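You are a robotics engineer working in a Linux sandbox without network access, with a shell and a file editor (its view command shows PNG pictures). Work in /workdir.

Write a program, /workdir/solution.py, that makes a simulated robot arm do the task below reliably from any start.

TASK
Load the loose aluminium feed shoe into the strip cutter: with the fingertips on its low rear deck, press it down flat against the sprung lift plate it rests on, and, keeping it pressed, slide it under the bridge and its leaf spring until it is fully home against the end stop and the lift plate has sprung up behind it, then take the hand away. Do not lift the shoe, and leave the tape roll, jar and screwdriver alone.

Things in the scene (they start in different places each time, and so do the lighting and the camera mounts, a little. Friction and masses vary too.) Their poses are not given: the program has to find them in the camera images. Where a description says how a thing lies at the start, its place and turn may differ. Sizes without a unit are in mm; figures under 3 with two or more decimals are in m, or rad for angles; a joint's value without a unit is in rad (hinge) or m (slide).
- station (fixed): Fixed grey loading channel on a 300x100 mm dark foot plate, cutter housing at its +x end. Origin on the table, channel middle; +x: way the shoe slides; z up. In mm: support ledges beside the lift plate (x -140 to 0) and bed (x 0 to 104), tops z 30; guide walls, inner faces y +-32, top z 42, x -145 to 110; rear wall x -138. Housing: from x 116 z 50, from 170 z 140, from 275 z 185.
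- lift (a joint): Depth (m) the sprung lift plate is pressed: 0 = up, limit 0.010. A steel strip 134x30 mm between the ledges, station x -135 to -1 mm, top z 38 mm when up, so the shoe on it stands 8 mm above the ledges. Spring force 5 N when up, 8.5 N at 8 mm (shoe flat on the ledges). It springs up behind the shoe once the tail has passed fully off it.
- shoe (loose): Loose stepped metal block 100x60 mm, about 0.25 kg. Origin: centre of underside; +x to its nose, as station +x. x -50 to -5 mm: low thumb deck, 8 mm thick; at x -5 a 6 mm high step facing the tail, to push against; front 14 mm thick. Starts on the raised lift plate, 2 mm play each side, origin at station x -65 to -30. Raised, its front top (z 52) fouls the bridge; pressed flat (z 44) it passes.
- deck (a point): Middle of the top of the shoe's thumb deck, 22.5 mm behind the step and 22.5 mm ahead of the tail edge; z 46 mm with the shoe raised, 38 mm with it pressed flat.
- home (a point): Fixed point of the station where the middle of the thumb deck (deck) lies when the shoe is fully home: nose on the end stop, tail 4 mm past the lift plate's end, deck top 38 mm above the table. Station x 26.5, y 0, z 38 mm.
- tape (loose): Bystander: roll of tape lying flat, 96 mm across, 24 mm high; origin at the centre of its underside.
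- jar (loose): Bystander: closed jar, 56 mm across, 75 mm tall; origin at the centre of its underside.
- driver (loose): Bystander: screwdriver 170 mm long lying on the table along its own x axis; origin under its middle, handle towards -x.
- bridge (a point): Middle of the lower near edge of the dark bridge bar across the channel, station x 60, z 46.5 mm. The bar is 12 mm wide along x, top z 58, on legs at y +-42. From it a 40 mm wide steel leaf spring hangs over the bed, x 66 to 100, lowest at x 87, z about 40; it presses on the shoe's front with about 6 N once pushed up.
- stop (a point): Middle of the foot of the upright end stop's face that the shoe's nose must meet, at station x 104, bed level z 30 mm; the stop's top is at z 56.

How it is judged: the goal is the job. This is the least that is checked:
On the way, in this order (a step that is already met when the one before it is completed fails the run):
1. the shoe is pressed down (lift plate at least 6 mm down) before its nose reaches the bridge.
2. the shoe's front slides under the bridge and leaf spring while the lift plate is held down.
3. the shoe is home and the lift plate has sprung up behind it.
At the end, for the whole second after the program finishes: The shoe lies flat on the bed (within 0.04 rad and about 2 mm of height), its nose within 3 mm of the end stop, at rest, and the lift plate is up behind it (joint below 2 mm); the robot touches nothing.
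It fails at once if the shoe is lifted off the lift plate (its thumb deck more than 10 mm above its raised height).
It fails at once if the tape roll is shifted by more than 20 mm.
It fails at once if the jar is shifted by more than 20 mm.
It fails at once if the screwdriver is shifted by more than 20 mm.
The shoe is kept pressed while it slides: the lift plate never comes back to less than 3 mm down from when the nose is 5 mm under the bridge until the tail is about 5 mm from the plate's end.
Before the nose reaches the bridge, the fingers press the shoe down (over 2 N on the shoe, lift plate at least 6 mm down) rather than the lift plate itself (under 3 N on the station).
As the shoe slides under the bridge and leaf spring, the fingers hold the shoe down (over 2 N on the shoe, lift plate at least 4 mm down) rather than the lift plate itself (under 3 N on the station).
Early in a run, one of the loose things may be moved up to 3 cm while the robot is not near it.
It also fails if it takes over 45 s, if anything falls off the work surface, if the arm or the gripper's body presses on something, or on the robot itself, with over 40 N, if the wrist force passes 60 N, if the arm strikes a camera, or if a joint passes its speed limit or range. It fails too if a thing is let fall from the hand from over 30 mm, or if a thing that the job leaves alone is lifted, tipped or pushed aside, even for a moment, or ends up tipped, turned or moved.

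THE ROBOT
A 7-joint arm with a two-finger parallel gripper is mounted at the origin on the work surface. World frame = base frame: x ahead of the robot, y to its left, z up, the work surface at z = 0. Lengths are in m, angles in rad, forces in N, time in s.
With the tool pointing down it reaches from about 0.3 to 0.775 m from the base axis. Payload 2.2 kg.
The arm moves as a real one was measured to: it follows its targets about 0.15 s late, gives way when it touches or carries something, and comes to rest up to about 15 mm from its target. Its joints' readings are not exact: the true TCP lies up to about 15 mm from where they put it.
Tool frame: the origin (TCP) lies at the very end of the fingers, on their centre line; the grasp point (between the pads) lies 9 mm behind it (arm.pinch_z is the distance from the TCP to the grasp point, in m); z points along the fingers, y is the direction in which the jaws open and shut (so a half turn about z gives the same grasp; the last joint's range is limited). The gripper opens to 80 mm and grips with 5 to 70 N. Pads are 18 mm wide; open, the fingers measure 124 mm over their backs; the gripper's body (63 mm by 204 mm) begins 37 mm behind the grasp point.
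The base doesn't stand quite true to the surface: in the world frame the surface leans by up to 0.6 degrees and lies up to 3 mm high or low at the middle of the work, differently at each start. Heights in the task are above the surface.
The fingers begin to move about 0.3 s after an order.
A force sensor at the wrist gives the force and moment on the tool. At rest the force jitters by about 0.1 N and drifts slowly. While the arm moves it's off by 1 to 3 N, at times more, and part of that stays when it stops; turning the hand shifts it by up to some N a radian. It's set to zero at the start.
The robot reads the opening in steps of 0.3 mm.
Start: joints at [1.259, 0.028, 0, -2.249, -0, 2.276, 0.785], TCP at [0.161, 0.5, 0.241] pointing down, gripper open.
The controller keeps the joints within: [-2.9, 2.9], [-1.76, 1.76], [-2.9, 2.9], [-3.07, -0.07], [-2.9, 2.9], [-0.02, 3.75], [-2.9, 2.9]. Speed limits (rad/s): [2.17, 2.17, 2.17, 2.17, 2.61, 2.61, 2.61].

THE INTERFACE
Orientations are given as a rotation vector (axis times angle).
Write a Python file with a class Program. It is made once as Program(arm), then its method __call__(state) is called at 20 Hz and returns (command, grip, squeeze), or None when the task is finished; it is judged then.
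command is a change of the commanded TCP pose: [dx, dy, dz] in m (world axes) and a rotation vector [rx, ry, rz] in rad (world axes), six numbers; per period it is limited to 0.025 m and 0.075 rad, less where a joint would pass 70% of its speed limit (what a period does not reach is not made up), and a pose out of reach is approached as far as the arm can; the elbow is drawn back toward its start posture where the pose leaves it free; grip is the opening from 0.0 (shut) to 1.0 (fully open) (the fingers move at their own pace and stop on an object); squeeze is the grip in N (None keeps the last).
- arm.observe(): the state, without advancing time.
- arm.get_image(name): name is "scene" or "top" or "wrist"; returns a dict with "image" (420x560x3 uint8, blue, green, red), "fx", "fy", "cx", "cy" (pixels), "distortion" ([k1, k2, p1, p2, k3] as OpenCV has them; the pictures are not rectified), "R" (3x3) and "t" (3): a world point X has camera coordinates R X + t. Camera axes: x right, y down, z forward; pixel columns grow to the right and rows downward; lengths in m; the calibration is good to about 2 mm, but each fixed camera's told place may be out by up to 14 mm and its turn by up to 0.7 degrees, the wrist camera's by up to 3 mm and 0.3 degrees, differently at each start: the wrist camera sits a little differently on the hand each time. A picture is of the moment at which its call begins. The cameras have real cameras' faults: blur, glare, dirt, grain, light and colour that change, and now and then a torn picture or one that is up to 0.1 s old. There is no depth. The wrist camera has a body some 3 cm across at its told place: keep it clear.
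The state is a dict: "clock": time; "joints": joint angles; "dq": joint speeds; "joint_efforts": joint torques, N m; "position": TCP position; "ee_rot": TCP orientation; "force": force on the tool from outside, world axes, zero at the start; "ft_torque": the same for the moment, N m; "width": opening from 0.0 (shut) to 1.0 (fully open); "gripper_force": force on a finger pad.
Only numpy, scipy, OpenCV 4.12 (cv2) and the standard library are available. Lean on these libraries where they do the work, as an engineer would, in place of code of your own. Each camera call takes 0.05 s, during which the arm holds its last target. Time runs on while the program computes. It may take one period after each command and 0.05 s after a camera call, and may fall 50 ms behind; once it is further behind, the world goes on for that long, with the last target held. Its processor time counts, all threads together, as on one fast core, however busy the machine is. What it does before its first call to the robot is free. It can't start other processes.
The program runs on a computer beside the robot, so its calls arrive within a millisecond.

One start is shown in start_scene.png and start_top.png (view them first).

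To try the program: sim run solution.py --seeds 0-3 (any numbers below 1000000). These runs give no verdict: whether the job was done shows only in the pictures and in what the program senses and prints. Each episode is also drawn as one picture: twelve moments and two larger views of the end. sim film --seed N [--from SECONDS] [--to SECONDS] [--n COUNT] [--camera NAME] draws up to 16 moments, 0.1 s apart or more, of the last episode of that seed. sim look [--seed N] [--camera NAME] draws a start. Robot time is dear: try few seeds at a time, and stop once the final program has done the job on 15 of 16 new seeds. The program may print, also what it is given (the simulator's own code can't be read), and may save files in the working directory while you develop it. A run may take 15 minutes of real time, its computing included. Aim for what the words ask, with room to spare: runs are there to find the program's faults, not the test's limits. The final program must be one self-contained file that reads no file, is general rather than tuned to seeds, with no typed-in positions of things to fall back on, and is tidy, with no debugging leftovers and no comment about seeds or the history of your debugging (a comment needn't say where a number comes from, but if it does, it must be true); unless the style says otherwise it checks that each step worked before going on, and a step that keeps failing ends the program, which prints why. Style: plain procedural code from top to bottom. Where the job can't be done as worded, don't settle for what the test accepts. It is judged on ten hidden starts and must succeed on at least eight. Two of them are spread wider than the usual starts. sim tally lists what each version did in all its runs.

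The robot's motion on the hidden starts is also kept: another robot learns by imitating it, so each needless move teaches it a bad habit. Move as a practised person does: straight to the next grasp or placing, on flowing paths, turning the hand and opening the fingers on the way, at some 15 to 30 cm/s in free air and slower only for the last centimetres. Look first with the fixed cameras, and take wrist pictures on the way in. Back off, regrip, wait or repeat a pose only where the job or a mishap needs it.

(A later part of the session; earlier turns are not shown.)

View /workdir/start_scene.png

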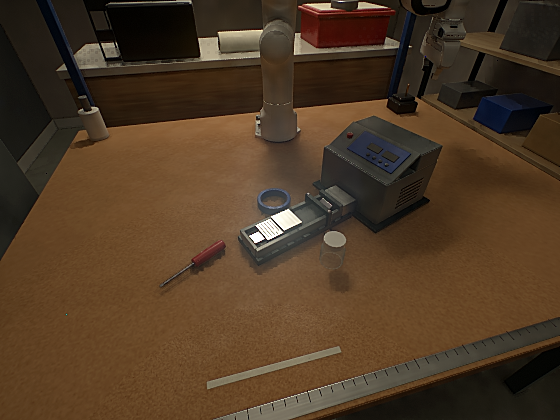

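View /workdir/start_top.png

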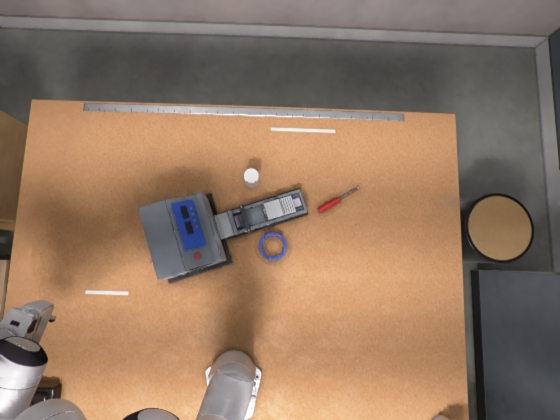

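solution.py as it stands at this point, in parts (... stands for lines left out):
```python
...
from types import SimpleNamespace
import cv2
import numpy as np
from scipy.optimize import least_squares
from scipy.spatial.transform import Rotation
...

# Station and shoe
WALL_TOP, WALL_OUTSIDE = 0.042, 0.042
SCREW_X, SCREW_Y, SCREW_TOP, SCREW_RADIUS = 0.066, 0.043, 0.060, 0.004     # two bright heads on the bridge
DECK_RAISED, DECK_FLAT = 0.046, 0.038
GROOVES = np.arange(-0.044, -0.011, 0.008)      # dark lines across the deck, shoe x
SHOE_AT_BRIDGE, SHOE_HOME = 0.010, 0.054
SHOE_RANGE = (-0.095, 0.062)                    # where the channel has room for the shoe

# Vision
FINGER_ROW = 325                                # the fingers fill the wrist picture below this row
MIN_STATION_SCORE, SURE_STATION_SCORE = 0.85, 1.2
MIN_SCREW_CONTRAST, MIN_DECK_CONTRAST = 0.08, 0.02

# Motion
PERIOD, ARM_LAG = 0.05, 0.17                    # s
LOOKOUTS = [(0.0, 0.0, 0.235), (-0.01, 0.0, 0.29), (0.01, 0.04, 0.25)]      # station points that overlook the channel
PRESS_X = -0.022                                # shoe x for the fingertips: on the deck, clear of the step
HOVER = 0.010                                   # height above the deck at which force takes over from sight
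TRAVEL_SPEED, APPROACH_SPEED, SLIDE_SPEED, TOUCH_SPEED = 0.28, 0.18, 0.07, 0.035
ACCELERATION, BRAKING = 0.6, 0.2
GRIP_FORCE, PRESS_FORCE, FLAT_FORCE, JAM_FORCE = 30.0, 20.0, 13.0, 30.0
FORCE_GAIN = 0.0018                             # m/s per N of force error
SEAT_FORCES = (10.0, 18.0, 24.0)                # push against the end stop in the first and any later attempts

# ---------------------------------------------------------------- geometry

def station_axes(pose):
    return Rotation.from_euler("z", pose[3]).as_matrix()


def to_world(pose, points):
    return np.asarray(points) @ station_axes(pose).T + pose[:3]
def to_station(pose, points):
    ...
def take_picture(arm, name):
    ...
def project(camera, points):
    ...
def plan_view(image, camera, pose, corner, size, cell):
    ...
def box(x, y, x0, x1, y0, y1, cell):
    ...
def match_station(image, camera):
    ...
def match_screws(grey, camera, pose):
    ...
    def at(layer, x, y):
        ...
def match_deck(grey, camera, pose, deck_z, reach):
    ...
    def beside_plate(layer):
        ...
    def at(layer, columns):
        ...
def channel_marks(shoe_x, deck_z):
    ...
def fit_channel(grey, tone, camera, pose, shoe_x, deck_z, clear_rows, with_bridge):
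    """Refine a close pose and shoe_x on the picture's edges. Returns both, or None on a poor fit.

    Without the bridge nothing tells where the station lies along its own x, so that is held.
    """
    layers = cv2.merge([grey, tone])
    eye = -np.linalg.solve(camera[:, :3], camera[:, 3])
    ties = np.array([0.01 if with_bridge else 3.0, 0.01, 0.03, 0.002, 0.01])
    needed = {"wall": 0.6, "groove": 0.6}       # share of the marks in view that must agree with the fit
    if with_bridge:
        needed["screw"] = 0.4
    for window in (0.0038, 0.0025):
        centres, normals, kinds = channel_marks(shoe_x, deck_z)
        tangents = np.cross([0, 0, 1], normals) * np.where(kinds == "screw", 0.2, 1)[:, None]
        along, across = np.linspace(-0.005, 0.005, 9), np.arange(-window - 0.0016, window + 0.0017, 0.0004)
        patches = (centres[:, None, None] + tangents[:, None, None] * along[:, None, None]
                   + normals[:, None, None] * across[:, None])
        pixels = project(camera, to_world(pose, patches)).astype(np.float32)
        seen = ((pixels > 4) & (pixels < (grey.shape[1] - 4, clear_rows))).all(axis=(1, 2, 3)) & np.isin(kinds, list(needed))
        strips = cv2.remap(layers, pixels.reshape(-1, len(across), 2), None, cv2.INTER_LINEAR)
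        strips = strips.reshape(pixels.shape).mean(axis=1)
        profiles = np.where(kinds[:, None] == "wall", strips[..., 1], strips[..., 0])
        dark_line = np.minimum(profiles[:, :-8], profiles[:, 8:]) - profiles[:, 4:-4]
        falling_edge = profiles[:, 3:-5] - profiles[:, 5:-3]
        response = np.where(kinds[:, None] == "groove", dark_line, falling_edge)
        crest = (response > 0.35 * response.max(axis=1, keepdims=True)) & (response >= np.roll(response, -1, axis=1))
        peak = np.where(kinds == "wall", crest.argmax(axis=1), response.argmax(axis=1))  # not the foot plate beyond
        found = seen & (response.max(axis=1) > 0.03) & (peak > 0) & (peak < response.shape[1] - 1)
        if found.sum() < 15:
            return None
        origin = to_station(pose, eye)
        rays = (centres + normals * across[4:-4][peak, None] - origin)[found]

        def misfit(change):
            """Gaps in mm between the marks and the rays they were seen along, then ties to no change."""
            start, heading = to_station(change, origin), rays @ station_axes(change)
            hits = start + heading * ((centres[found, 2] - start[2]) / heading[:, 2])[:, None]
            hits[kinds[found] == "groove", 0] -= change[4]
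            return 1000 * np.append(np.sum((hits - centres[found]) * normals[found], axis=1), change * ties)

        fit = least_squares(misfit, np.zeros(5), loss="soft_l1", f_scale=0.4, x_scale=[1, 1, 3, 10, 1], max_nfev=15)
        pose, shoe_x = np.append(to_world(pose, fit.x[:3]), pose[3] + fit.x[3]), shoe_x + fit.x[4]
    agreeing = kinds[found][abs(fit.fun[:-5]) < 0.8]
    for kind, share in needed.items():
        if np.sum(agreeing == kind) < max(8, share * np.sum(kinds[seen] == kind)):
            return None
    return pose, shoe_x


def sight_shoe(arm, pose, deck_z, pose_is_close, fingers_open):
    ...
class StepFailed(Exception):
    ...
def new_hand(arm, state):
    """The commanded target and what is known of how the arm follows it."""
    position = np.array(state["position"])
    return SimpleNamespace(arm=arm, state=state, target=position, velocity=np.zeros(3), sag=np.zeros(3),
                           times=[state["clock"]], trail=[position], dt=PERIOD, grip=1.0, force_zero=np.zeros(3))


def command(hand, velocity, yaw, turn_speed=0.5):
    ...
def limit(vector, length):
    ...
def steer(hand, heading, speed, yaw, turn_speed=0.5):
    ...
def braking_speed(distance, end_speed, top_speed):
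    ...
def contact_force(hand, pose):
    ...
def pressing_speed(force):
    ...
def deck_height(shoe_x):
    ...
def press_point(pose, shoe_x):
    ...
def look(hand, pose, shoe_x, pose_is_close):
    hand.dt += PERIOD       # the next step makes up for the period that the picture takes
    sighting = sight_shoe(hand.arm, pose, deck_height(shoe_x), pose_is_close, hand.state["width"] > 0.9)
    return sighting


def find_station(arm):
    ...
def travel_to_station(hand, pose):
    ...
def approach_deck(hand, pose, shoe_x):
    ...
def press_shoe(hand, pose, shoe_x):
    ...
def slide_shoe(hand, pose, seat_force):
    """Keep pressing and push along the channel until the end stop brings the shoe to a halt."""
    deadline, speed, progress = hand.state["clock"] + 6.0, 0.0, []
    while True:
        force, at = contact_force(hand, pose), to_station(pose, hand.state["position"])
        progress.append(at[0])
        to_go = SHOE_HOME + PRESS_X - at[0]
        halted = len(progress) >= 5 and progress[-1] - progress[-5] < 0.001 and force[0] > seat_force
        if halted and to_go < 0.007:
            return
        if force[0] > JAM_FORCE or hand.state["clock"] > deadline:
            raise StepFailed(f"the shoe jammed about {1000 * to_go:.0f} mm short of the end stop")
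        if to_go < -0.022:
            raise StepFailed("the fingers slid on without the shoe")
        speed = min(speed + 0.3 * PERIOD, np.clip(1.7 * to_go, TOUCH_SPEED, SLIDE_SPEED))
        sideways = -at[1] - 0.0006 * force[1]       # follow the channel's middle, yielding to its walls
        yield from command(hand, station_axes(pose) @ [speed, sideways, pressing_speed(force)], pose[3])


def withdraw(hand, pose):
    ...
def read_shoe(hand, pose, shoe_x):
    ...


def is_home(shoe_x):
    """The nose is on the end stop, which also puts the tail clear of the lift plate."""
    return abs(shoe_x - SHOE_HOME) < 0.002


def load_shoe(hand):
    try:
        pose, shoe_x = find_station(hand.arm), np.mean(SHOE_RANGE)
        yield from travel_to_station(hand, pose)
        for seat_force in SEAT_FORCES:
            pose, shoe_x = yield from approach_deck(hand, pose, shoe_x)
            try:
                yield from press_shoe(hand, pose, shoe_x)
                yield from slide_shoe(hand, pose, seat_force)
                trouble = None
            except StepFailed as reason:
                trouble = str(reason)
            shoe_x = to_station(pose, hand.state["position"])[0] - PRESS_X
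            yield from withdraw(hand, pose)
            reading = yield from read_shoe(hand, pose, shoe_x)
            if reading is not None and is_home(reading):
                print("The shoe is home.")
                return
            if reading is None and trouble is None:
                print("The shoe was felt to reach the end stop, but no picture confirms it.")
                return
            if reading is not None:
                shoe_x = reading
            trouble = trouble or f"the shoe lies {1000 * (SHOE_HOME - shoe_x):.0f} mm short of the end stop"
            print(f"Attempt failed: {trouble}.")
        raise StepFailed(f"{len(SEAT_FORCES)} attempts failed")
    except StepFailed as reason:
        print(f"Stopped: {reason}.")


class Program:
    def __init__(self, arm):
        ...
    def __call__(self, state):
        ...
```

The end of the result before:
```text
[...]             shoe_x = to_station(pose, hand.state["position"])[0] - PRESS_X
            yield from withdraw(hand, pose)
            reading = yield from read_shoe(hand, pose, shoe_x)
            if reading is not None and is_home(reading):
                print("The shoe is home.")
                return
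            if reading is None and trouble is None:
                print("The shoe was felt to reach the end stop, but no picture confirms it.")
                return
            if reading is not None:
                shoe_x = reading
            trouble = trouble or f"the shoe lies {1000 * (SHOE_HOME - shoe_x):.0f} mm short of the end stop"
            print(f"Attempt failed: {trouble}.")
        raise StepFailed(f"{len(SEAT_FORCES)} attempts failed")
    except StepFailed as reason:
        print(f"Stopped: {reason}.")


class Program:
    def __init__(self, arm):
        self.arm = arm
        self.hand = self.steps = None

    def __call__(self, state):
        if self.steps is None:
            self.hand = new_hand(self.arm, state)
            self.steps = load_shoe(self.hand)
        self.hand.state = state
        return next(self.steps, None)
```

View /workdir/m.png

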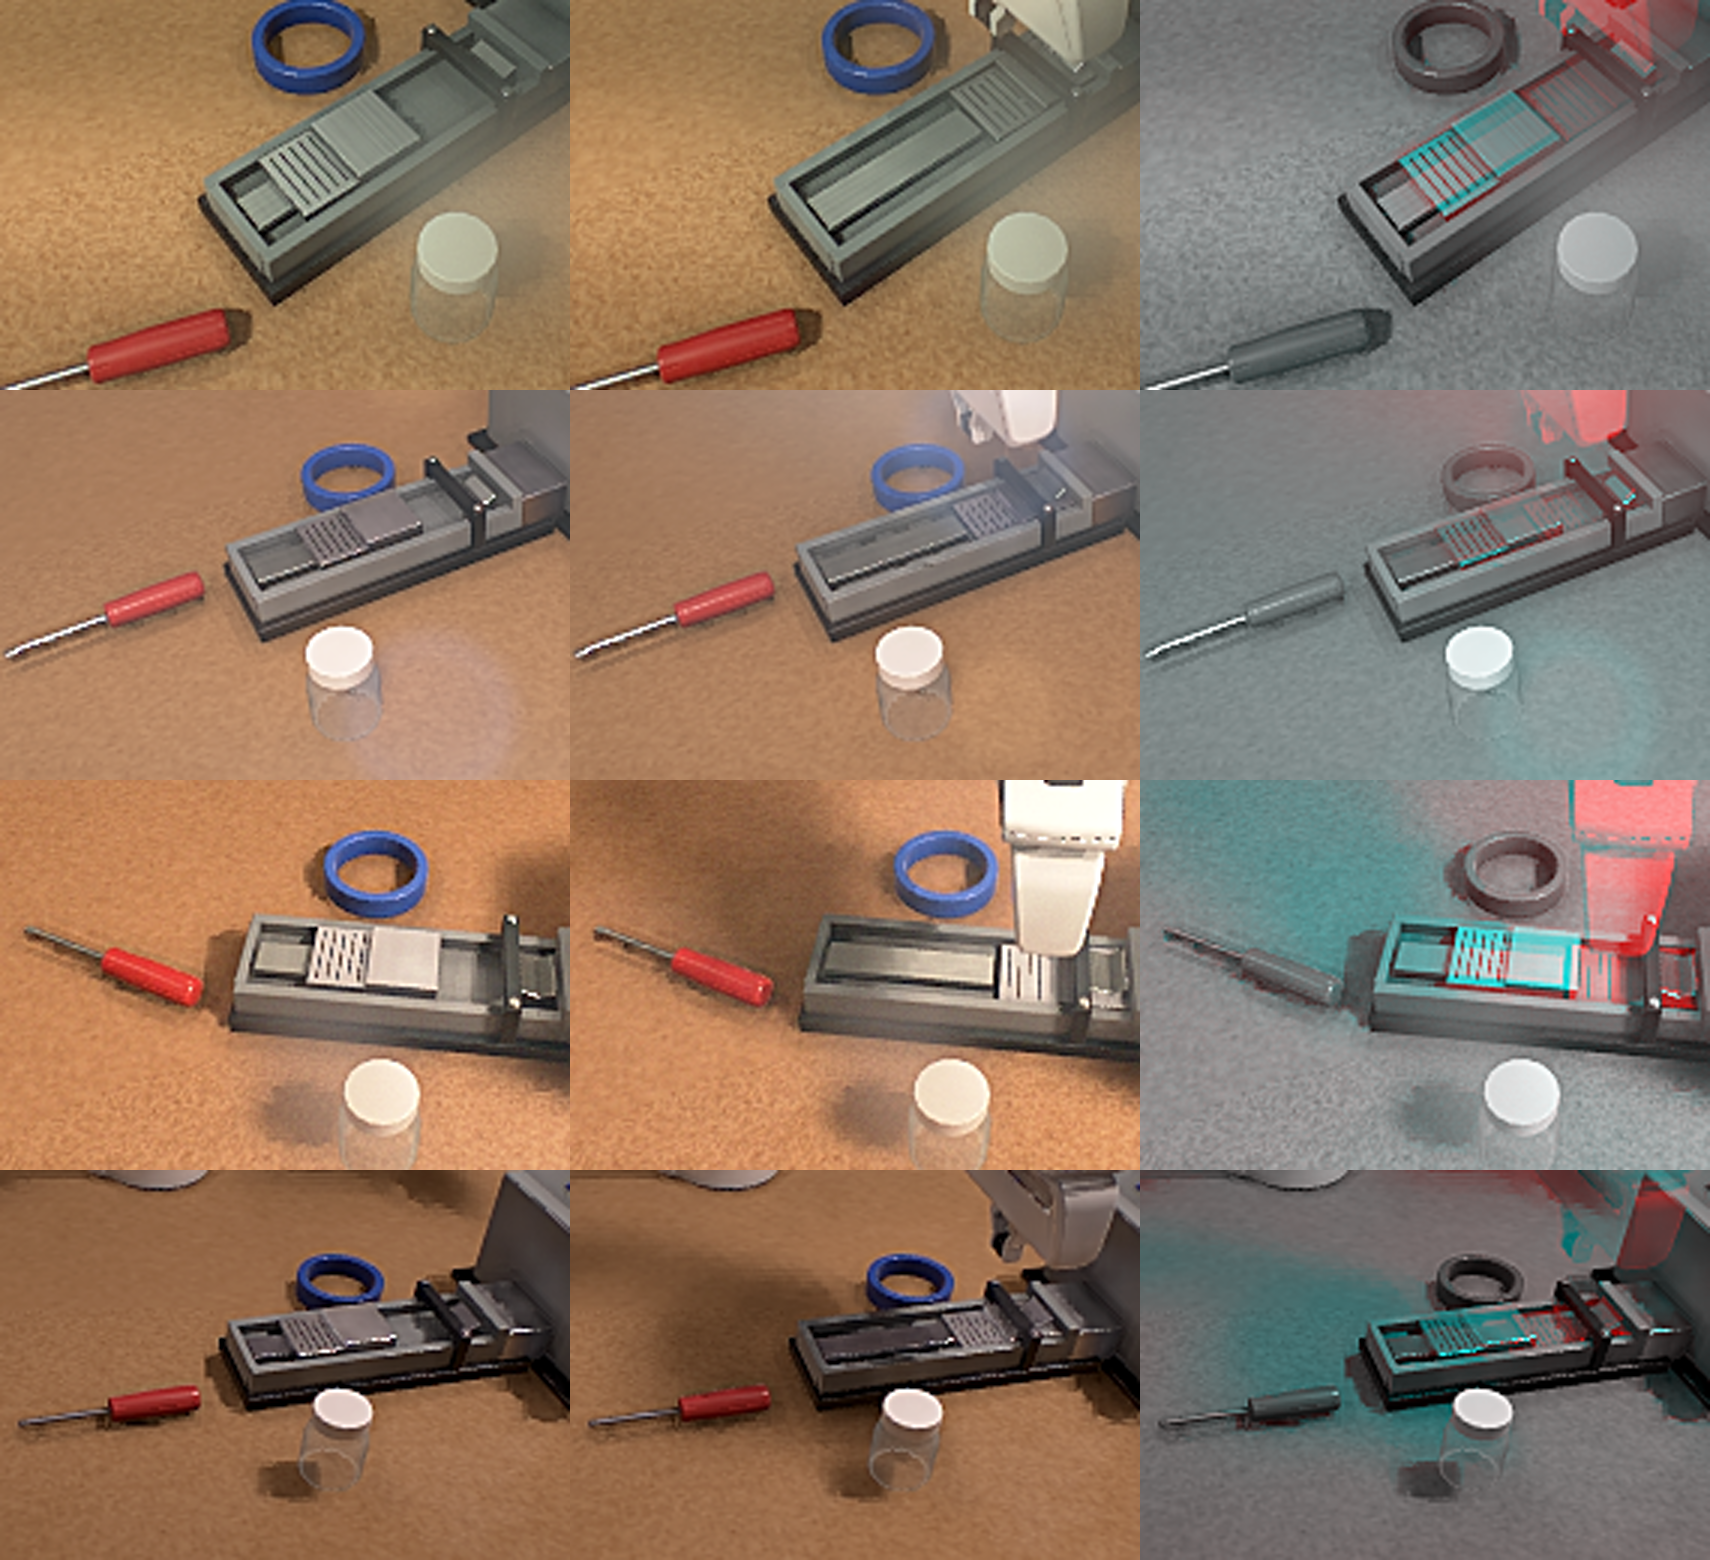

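```bash
cd /workdir; python3 - <<'E'
s=open('solution.py').read()
def rep(a,b):
    global s
    assert s.count(a)==1,a
    s=s.replace(a,b)
rep('''    sighting = sight_shoe(hand.arm, pose, deck_height(shoe_x), pose_is_close, hand.state["width"] > 0.9)
    return sighting
''','''    return sight_shoe(hand.arm, pose, deck_height(shoe_x), pose_is_close, hand.state["width"] > 0.9)
''')
rep('''.all(axis=(1, 2, 3)) & np.isin(kinds, list(needed))
''','''.all(axis=(1, 2, 3))
        seen &= np.isin(kinds, list(needed))
''')
rep('''        crest = (response''','''        # A wall's edge is the first clear fall going outward: the foot plate's edge may lie just beyond.
        crest = (response''')
rep("  # not the foot plate beyond","")
rep("# where the channel has room for the shoe","# the shoe's room in the channel, with a margin")
rep("later attempts\n\n#","later attempts\n\n\n#")
rep("    return None\n\n# ---","    return None\n\n\n# ---")
rep('''    """The commanded target and what is known of how the arm follows it."""''','''    """The commanded target, its past trail, and the "sag" by which the arm stays off that trail."""''')
rep('''        sideways = -at[1]''','''        if force[2] < HOLD_FORCE:
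            speed = 0.0                             # never slide a shoe that isn't held down
        sideways = -at[1]''')
rep("GRIP_FORCE, PRESS_FORCE, FLAT_FORCE, JAM_FORCE = 30.0, 20.0, 13.0, 30.0\n",'''GRIP_FORCE, PRESS_FORCE, JAM_FORCE = 30.0, 20.0, 30.0
FLAT_FORCE, HOLD_FORCE = 13.0, 9.0              # to start and to go on sliding; the lift spring gives 8.5 N at most
''')
rep("the lift spring gives 8.5 N at most","8.5 N holds the lift plate down")
rep('''print("The shoe is home.")''','''print(f"The shoe is home: its nose reads {1000 * (SHOE_HOME - reading):.1f} mm from the end stop.")''')
rep('''def load_shoe(hand):
''','''def load_shoe(hand):
    """The whole job, in order."""
''')
open('solution.py','w').write(s)
E
awk 'length>120' solution.py; sim run solution.py --seeds 5000-5007
```

```text
seed 5000: ran (10.62 s, 0.27 s of it while the program computed)
  peaks (forces smoothed over 0.04 s; joint_speed as a share of its limit): {'wrist_N': 26.16, 'joint_speed': 0.24}
  printed:
    The shoe is home: its nose reads -0.7 mm from the end stop.
seed 5001: ran (10.43 s, 0.18 s of it while the program computed)
  peaks (forces smoothed over 0.04 s; joint_speed as a share of its limit): {'wrist_N': 23.56, 'joint_speed': 0.43}
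  printed:
    The shoe is home: its nose reads -0.9 mm from the end stop.
seed 5002: ran (10.01 s, 0.16 s of it while the program computed)
  peaks (forces smoothed over 0.04 s; joint_speed as a share of its limit): {'wrist_N': 28.72, 'joint_speed': 0.34}
  printed:
    The shoe is home: its nose reads -0.8 mm from the end stop.
seed 5003: ran (10.72 s, 0.22 s of it while the program computed)
  peaks (forces smoothed over 0.04 s; joint_speed as a share of its limit): {'wrist_N': 23.75, 'joint_speed': 0.28}
  printed:
    The shoe is home: its nose reads -0.3 mm from the end stop.
seed 5004: ran (10.81 s, 0.16 s of it while the program computed)
  peaks (forces smoothed over 0.04 s; joint_speed as a share of its limit): {'wrist_N': 23.22, 'joint_speed': 0.44}
  printed:
    The shoe is home: its nose reads -0.4 mm from the end stop.
seed 5005: ran (9.38 s, 0.23 s of it while the program computed)
  peaks (forces smoothed over 0.04 s; joint_speed as a share of its limit): {'wrist_N': 27.31, 'joint_speed': 0.42}
  printed:
    The shoe is home: its nose reads -0.7 mm from the end stop.
seed 5006: ran (10.27 s, 0.17 s of it while the program computed)
  peaks (forces smoothed over 0.04 s; joint_speed as a share of its limit): {'wrist_N': 23.26, 'joint_speed': 0.33}
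  printed:
    The shoe is home: its nose reads -0.3 mm from the end stop.
seed 5007: ran (10.52 s, 0.22 s of it while the program computed)
  peaks (forces smoothed over 0.04 s; joint_speed as a share of its limit): {'wrist_N': 23.72, 'joint_speed': 0.44}
  printed:
    The shoe is home: its nose reads -0.4 mm from the end stop.
seed 5000 drawn, picture: /workdir/pics/film_27_5000.png
seed 5001 drawn, picture: /workdir/pics/film_27_5001.png
seed 5002 drawn, picture: /workdir/pics/film_27_5002.png
seed 5003 drawn, picture: /workdir/pics/film_27_5003.png
seed 5004 drawn, picture: /workdir/pics/film_27_5004.png
seed 5005 drawn, picture: /workdir/pics/film_27_5005.png
seed 5006 drawn, picture: /workdir/pics/film_27_5006.png
seed 5007 drawn, picture: /workdir/pics/film_27_5007.png
8 run
```

```bash
cd /workdir; sim run solution.py --seeds 5008-5015 | grep -v drawn; python3 -c "
import cv2,numpy as np,glob
I=[cv2.imread(glob.glob(f'pics/film_*_{s}.png')[0]) for s in range(5000,5016)]
W=[cv2.resize(i[675:,:600],(440,330),interpolation=cv2.INTER_AREA) for i in I]
cv2.imwrite('m.png',np.vstack([np.hstack(W[k*4:k*4+4]) for k in range(4)]))
S=[np.hstack([i[60:190,70:290],i[510:640,970:1190]]) for i in I]
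cv2.imwrite('m2.png',cv2.resize(np.vstack([np.hstack(S[k*2:k*2+2]) for k in range(8)]),None,fx=1.9,fy=1.9,interpolation=cv2.INTER_CUBIC))
"; sim film --seed 5002 --from 3.9 --to 8.4 --n 16 --camera wrist; sim tally
```

View /workdir/m.png

View /workdir/m2.png

```text
seed 5008: ran (10.88 s, 0.28 s of it while the program computed)
  peaks (forces smoothed over 0.04 s; joint_speed as a share of its limit): {'wrist_N': 22.66, 'joint_speed': 0.41}
  printed:
    The shoe is home: its nose reads -0.5 mm from the end stop.
seed 5009: ran (10.52 s, 0.27 s of it while the program computed)
  peaks (forces smoothed over 0.04 s; joint_speed as a share of its limit): {'wrist_N': 25.54, 'joint_speed': 0.28}
  printed:
    The shoe is home: its nose reads -0.5 mm from the end stop.
seed 5010: ran (10.13 s, 0.18 s of it while the program computed)
  peaks (forces smoothed over 0.04 s; joint_speed as a share of its limit): {'wrist_N': 25.69, 'joint_speed': 0.27}
  printed:
    The shoe is home: its nose reads -0.3 mm from the end stop.
seed 5011: ran (9.73 s, 0.13 s of it while the program computed)
  peaks (forces smoothed over 0.04 s; joint_speed as a share of its limit): {'wrist_N': 24.82, 'joint_speed': 0.24}
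  printed:
    The shoe is home: its nose reads -0.6 mm from the end stop.
seed 5012: ran (9.99 s, 0.24 s of it while the program computed)
  peaks (forces smoothed over 0.04 s; joint_speed as a share of its limit): {'wrist_N': 24.1, 'joint_speed': 0.39}
  printed:
    The shoe is home: its nose reads -0.6 mm from the end stop.
seed 5013: ran (10.44 s, 0.19 s of it while the program computed)
  peaks (forces smoothed over 0.04 s; joint_speed as a share of its limit): {'wrist_N': 26.9, 'joint_speed': 0.25}
  printed:
    The shoe is home: its nose reads -0.8 mm from the end stop.
seed 5014: ran (9.65 s, 0.25 s of it while the program computed)
  peaks (forces smoothed over 0.04 s; joint_speed as a share of its limit): {'wrist_N': 24.99, 'joint_speed': 0.37}
  printed:
    The shoe is home: its nose reads -0.6 mm from the end stop.
seed 5015: ran (10.58 s, 0.23 s of it while the program computed)
  peaks (forces smoothed over 0.04 s; joint_speed as a share of its limit): {'wrist_N': 25.66, 'joint_speed': 0.31}
  printed:
    The shoe is home: its nose reads -0.6 mm from the end stop.
8 run
picture: /workdir/pics/part_0_5002.png
version 1, grab.py: 2 runs, on seeds 0-1; peak wrist force 0 N, highest fall 0 mm, largest shift of a thing to be left alone 0 mm
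version 2, g2.py: 3 runs, on seeds 0-1,11; peak wrist force 2 N, highest fall 0 mm, largest shift of a thing to be left alone 0 mm
version 3, dev.py: 2 runs, on seeds 0,11; peak wrist force 34 N, highest fall 0 mm, largest shift of a thing to be left alone 0 mm
version 4, dev.py: 3 runs, on seeds 1,6,9; peak wrist force 25 N, highest fall 0 mm, largest shift of a thing to be left alone 0 mm
version 5, dev.py: 5 runs, on seeds 24,28,44-45,50; peak wrist force 25 N, highest fall 0 mm, largest shift of a thing to be left alone 0 mm
version 6, dev.py: 3 runs, on seeds 72-73,75; peak wrist force 26 N, highest fall 0 mm, largest shift of a thing to be left alone 0 mm
version 7, dev2.py: 1 runs, on seeds 96; peak wrist force 36 N, highest fall 0 mm, largest shift of a thing to be left alone 0 mm
version 8, solution.py as it stands: 16 runs, on seeds 5000-5015; peak wrist force 29 N, highest fall 0 mm, largest shift of a thing to be left alone 0 mm
```

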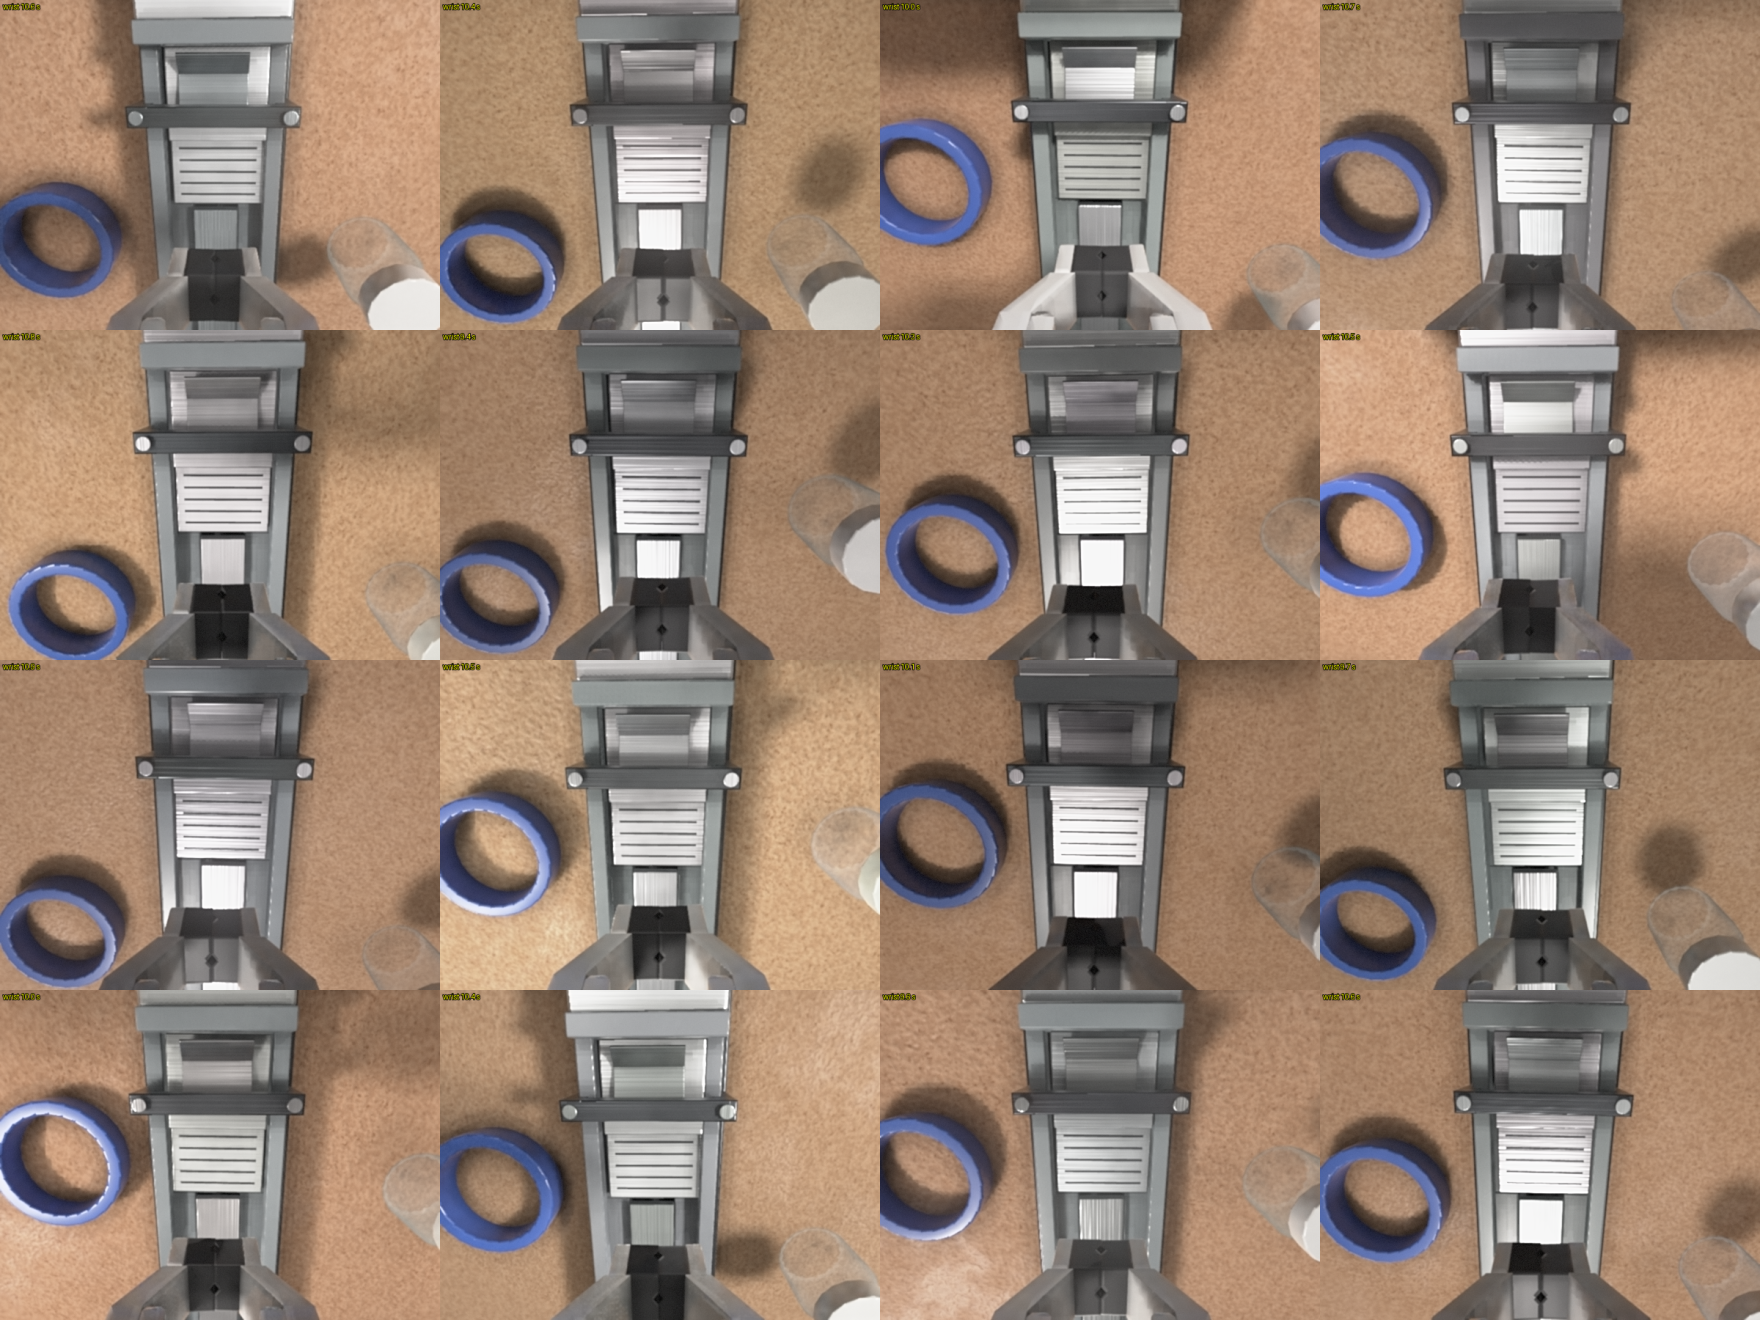

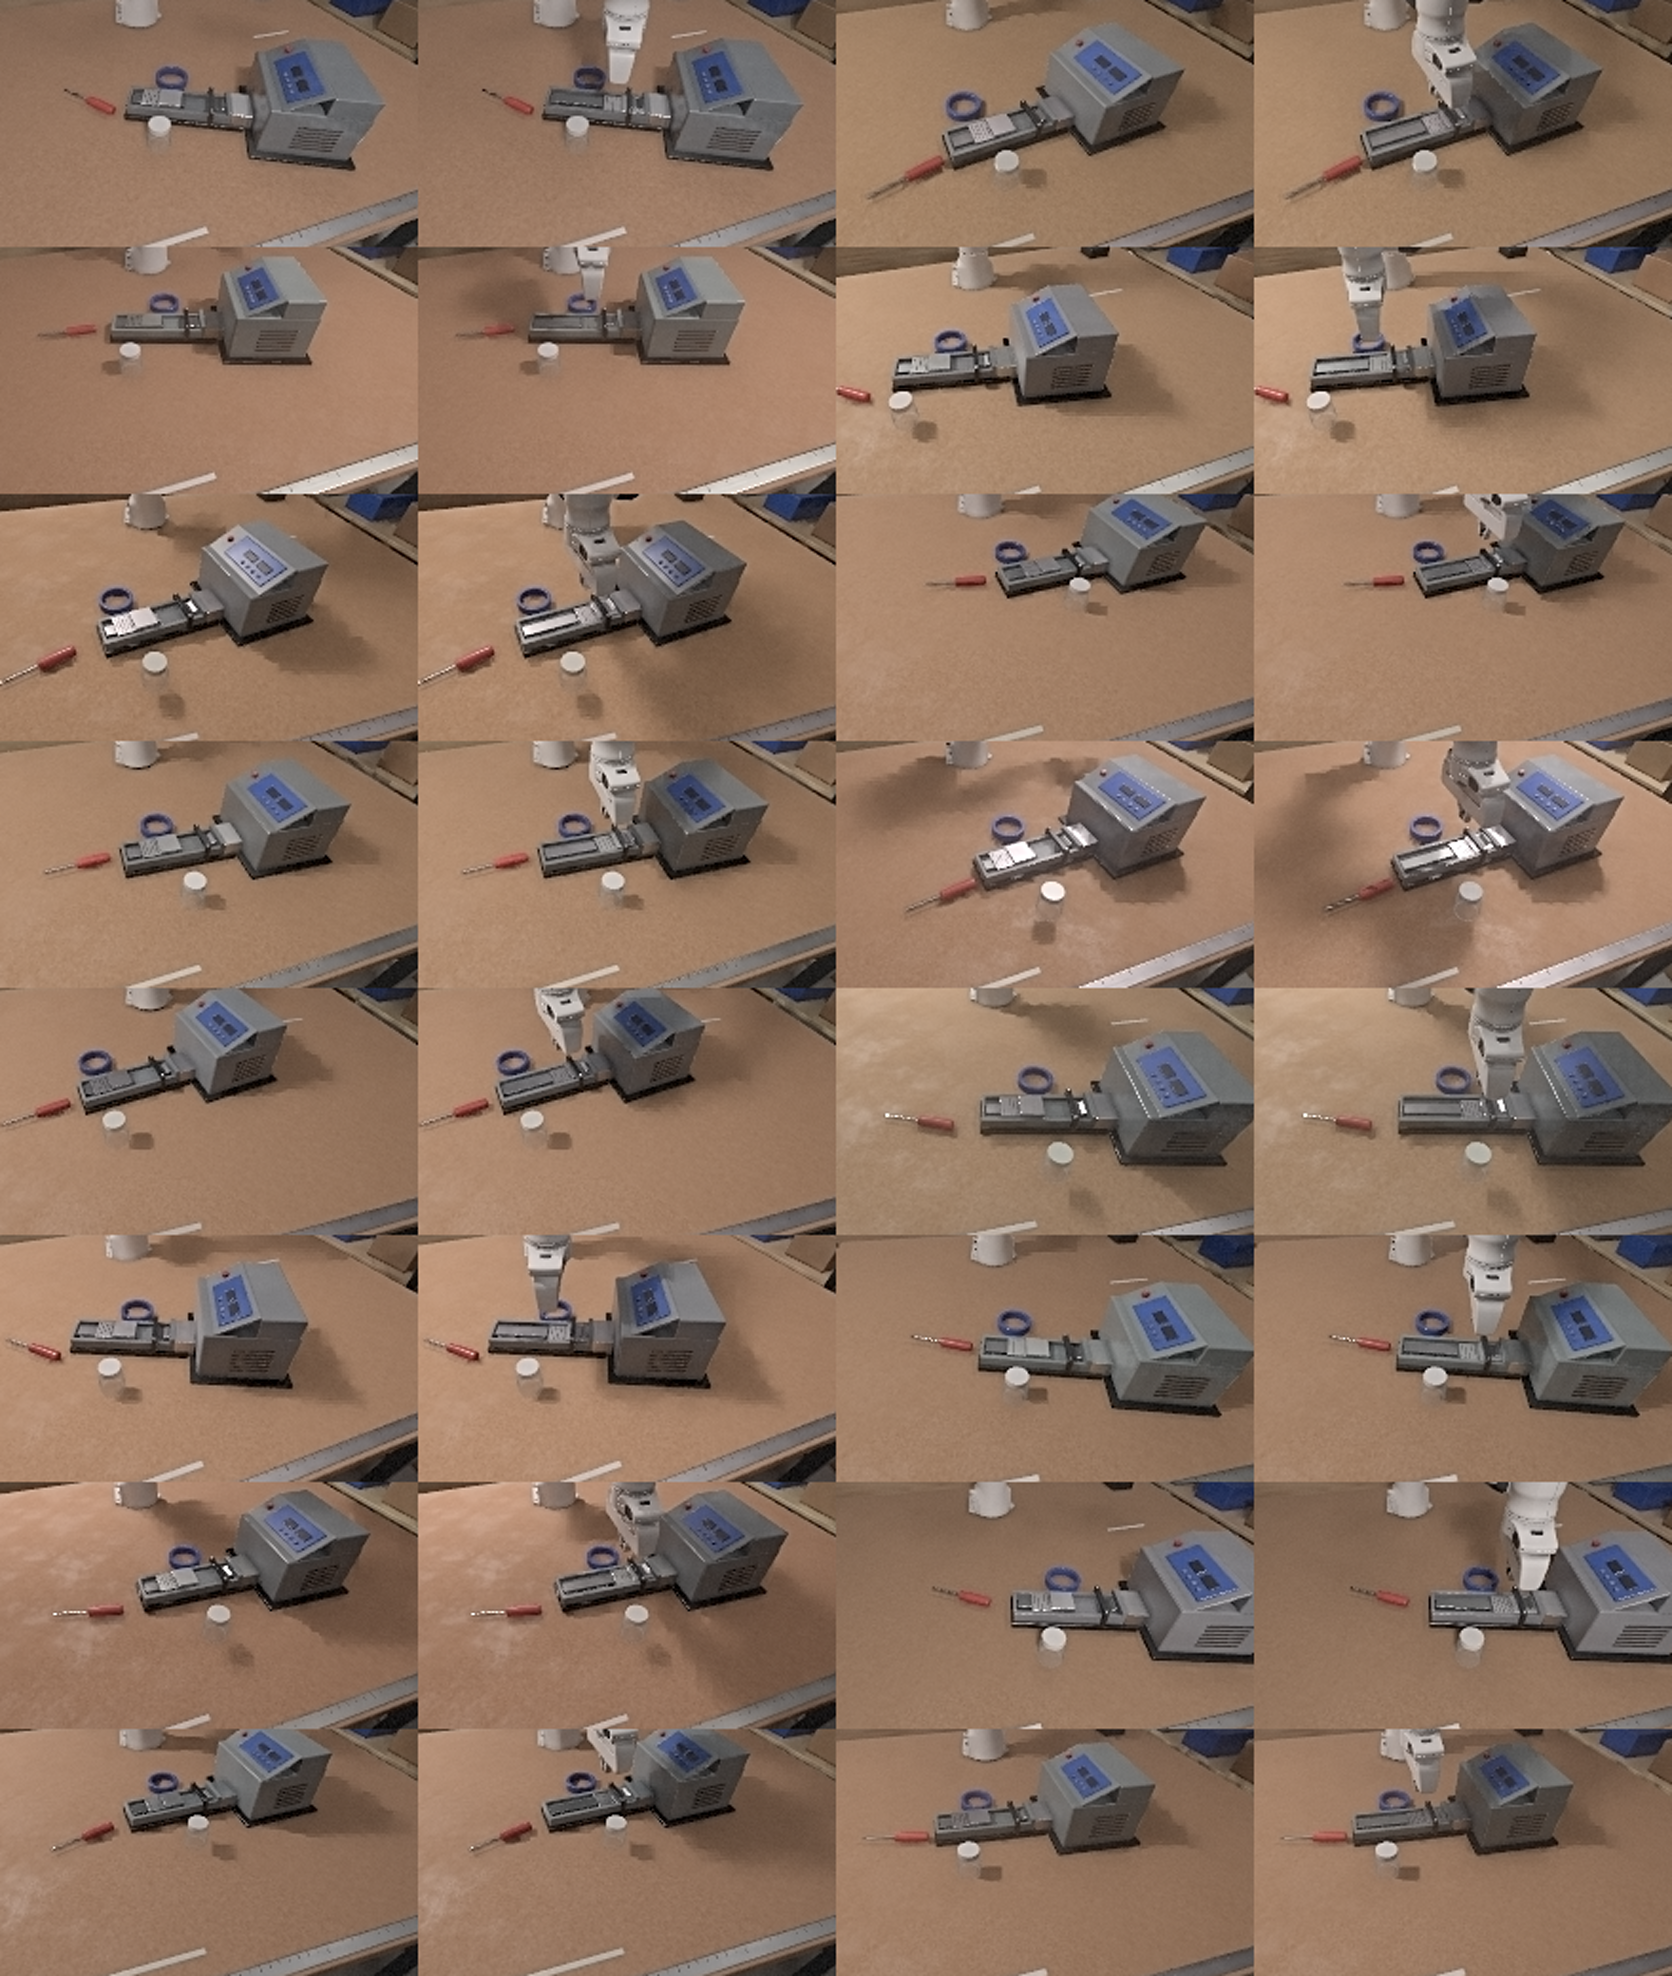

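View /workdir/pics/part_0_5002.png

```bash
cd /workdir; mkdir -p dev && mv -t dev d coarse.py dev.py dev2.py g2.py grab.py head.py inj.py l.txt m.png m2.png meas.py mot.py show.py t?.py tail.py u.py vis.py; rm -rf __pycache__; ls; grep -nE "DBG|seed|open\(|pickle" solution.py; wc -l solution.py
```

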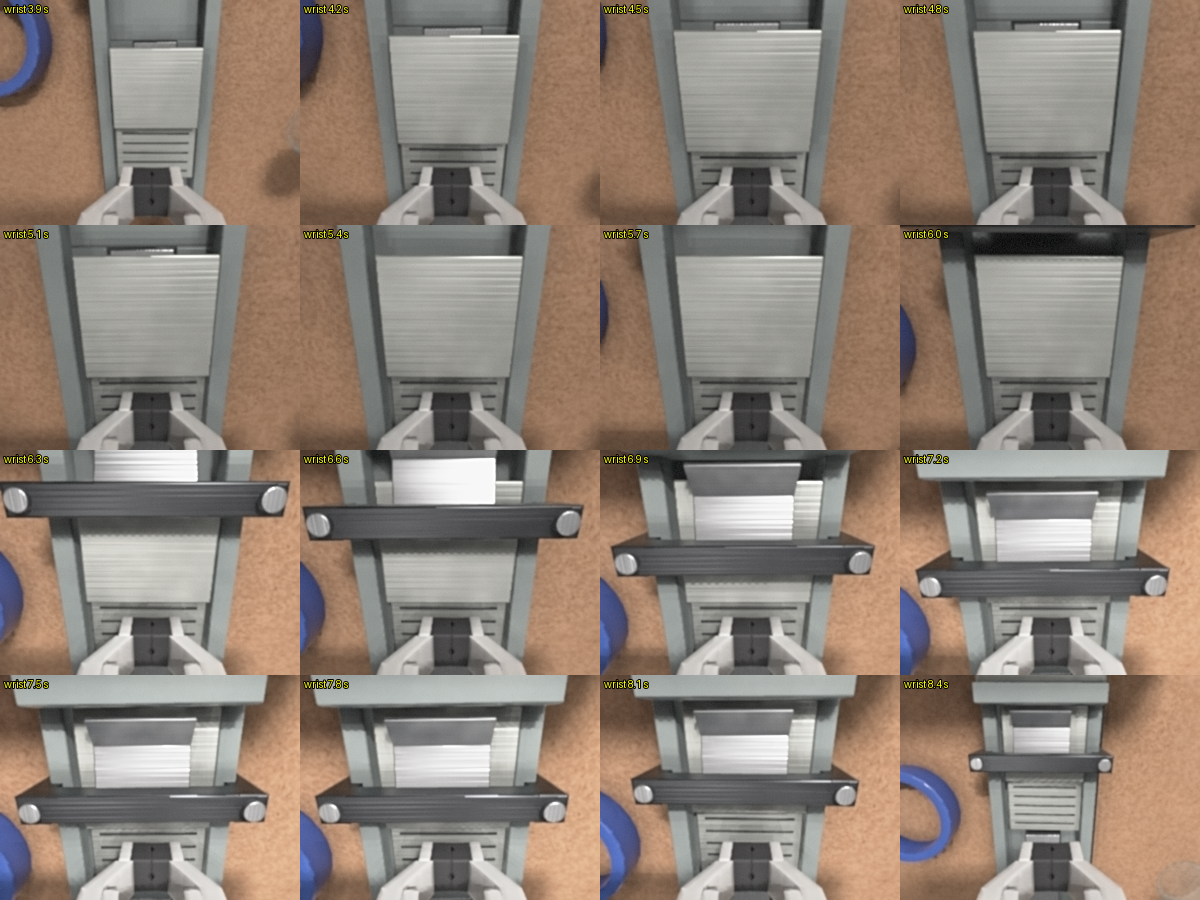

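```text
dev
pics
solution.py
start_scene.png
start_top.png
509 solution.py
```

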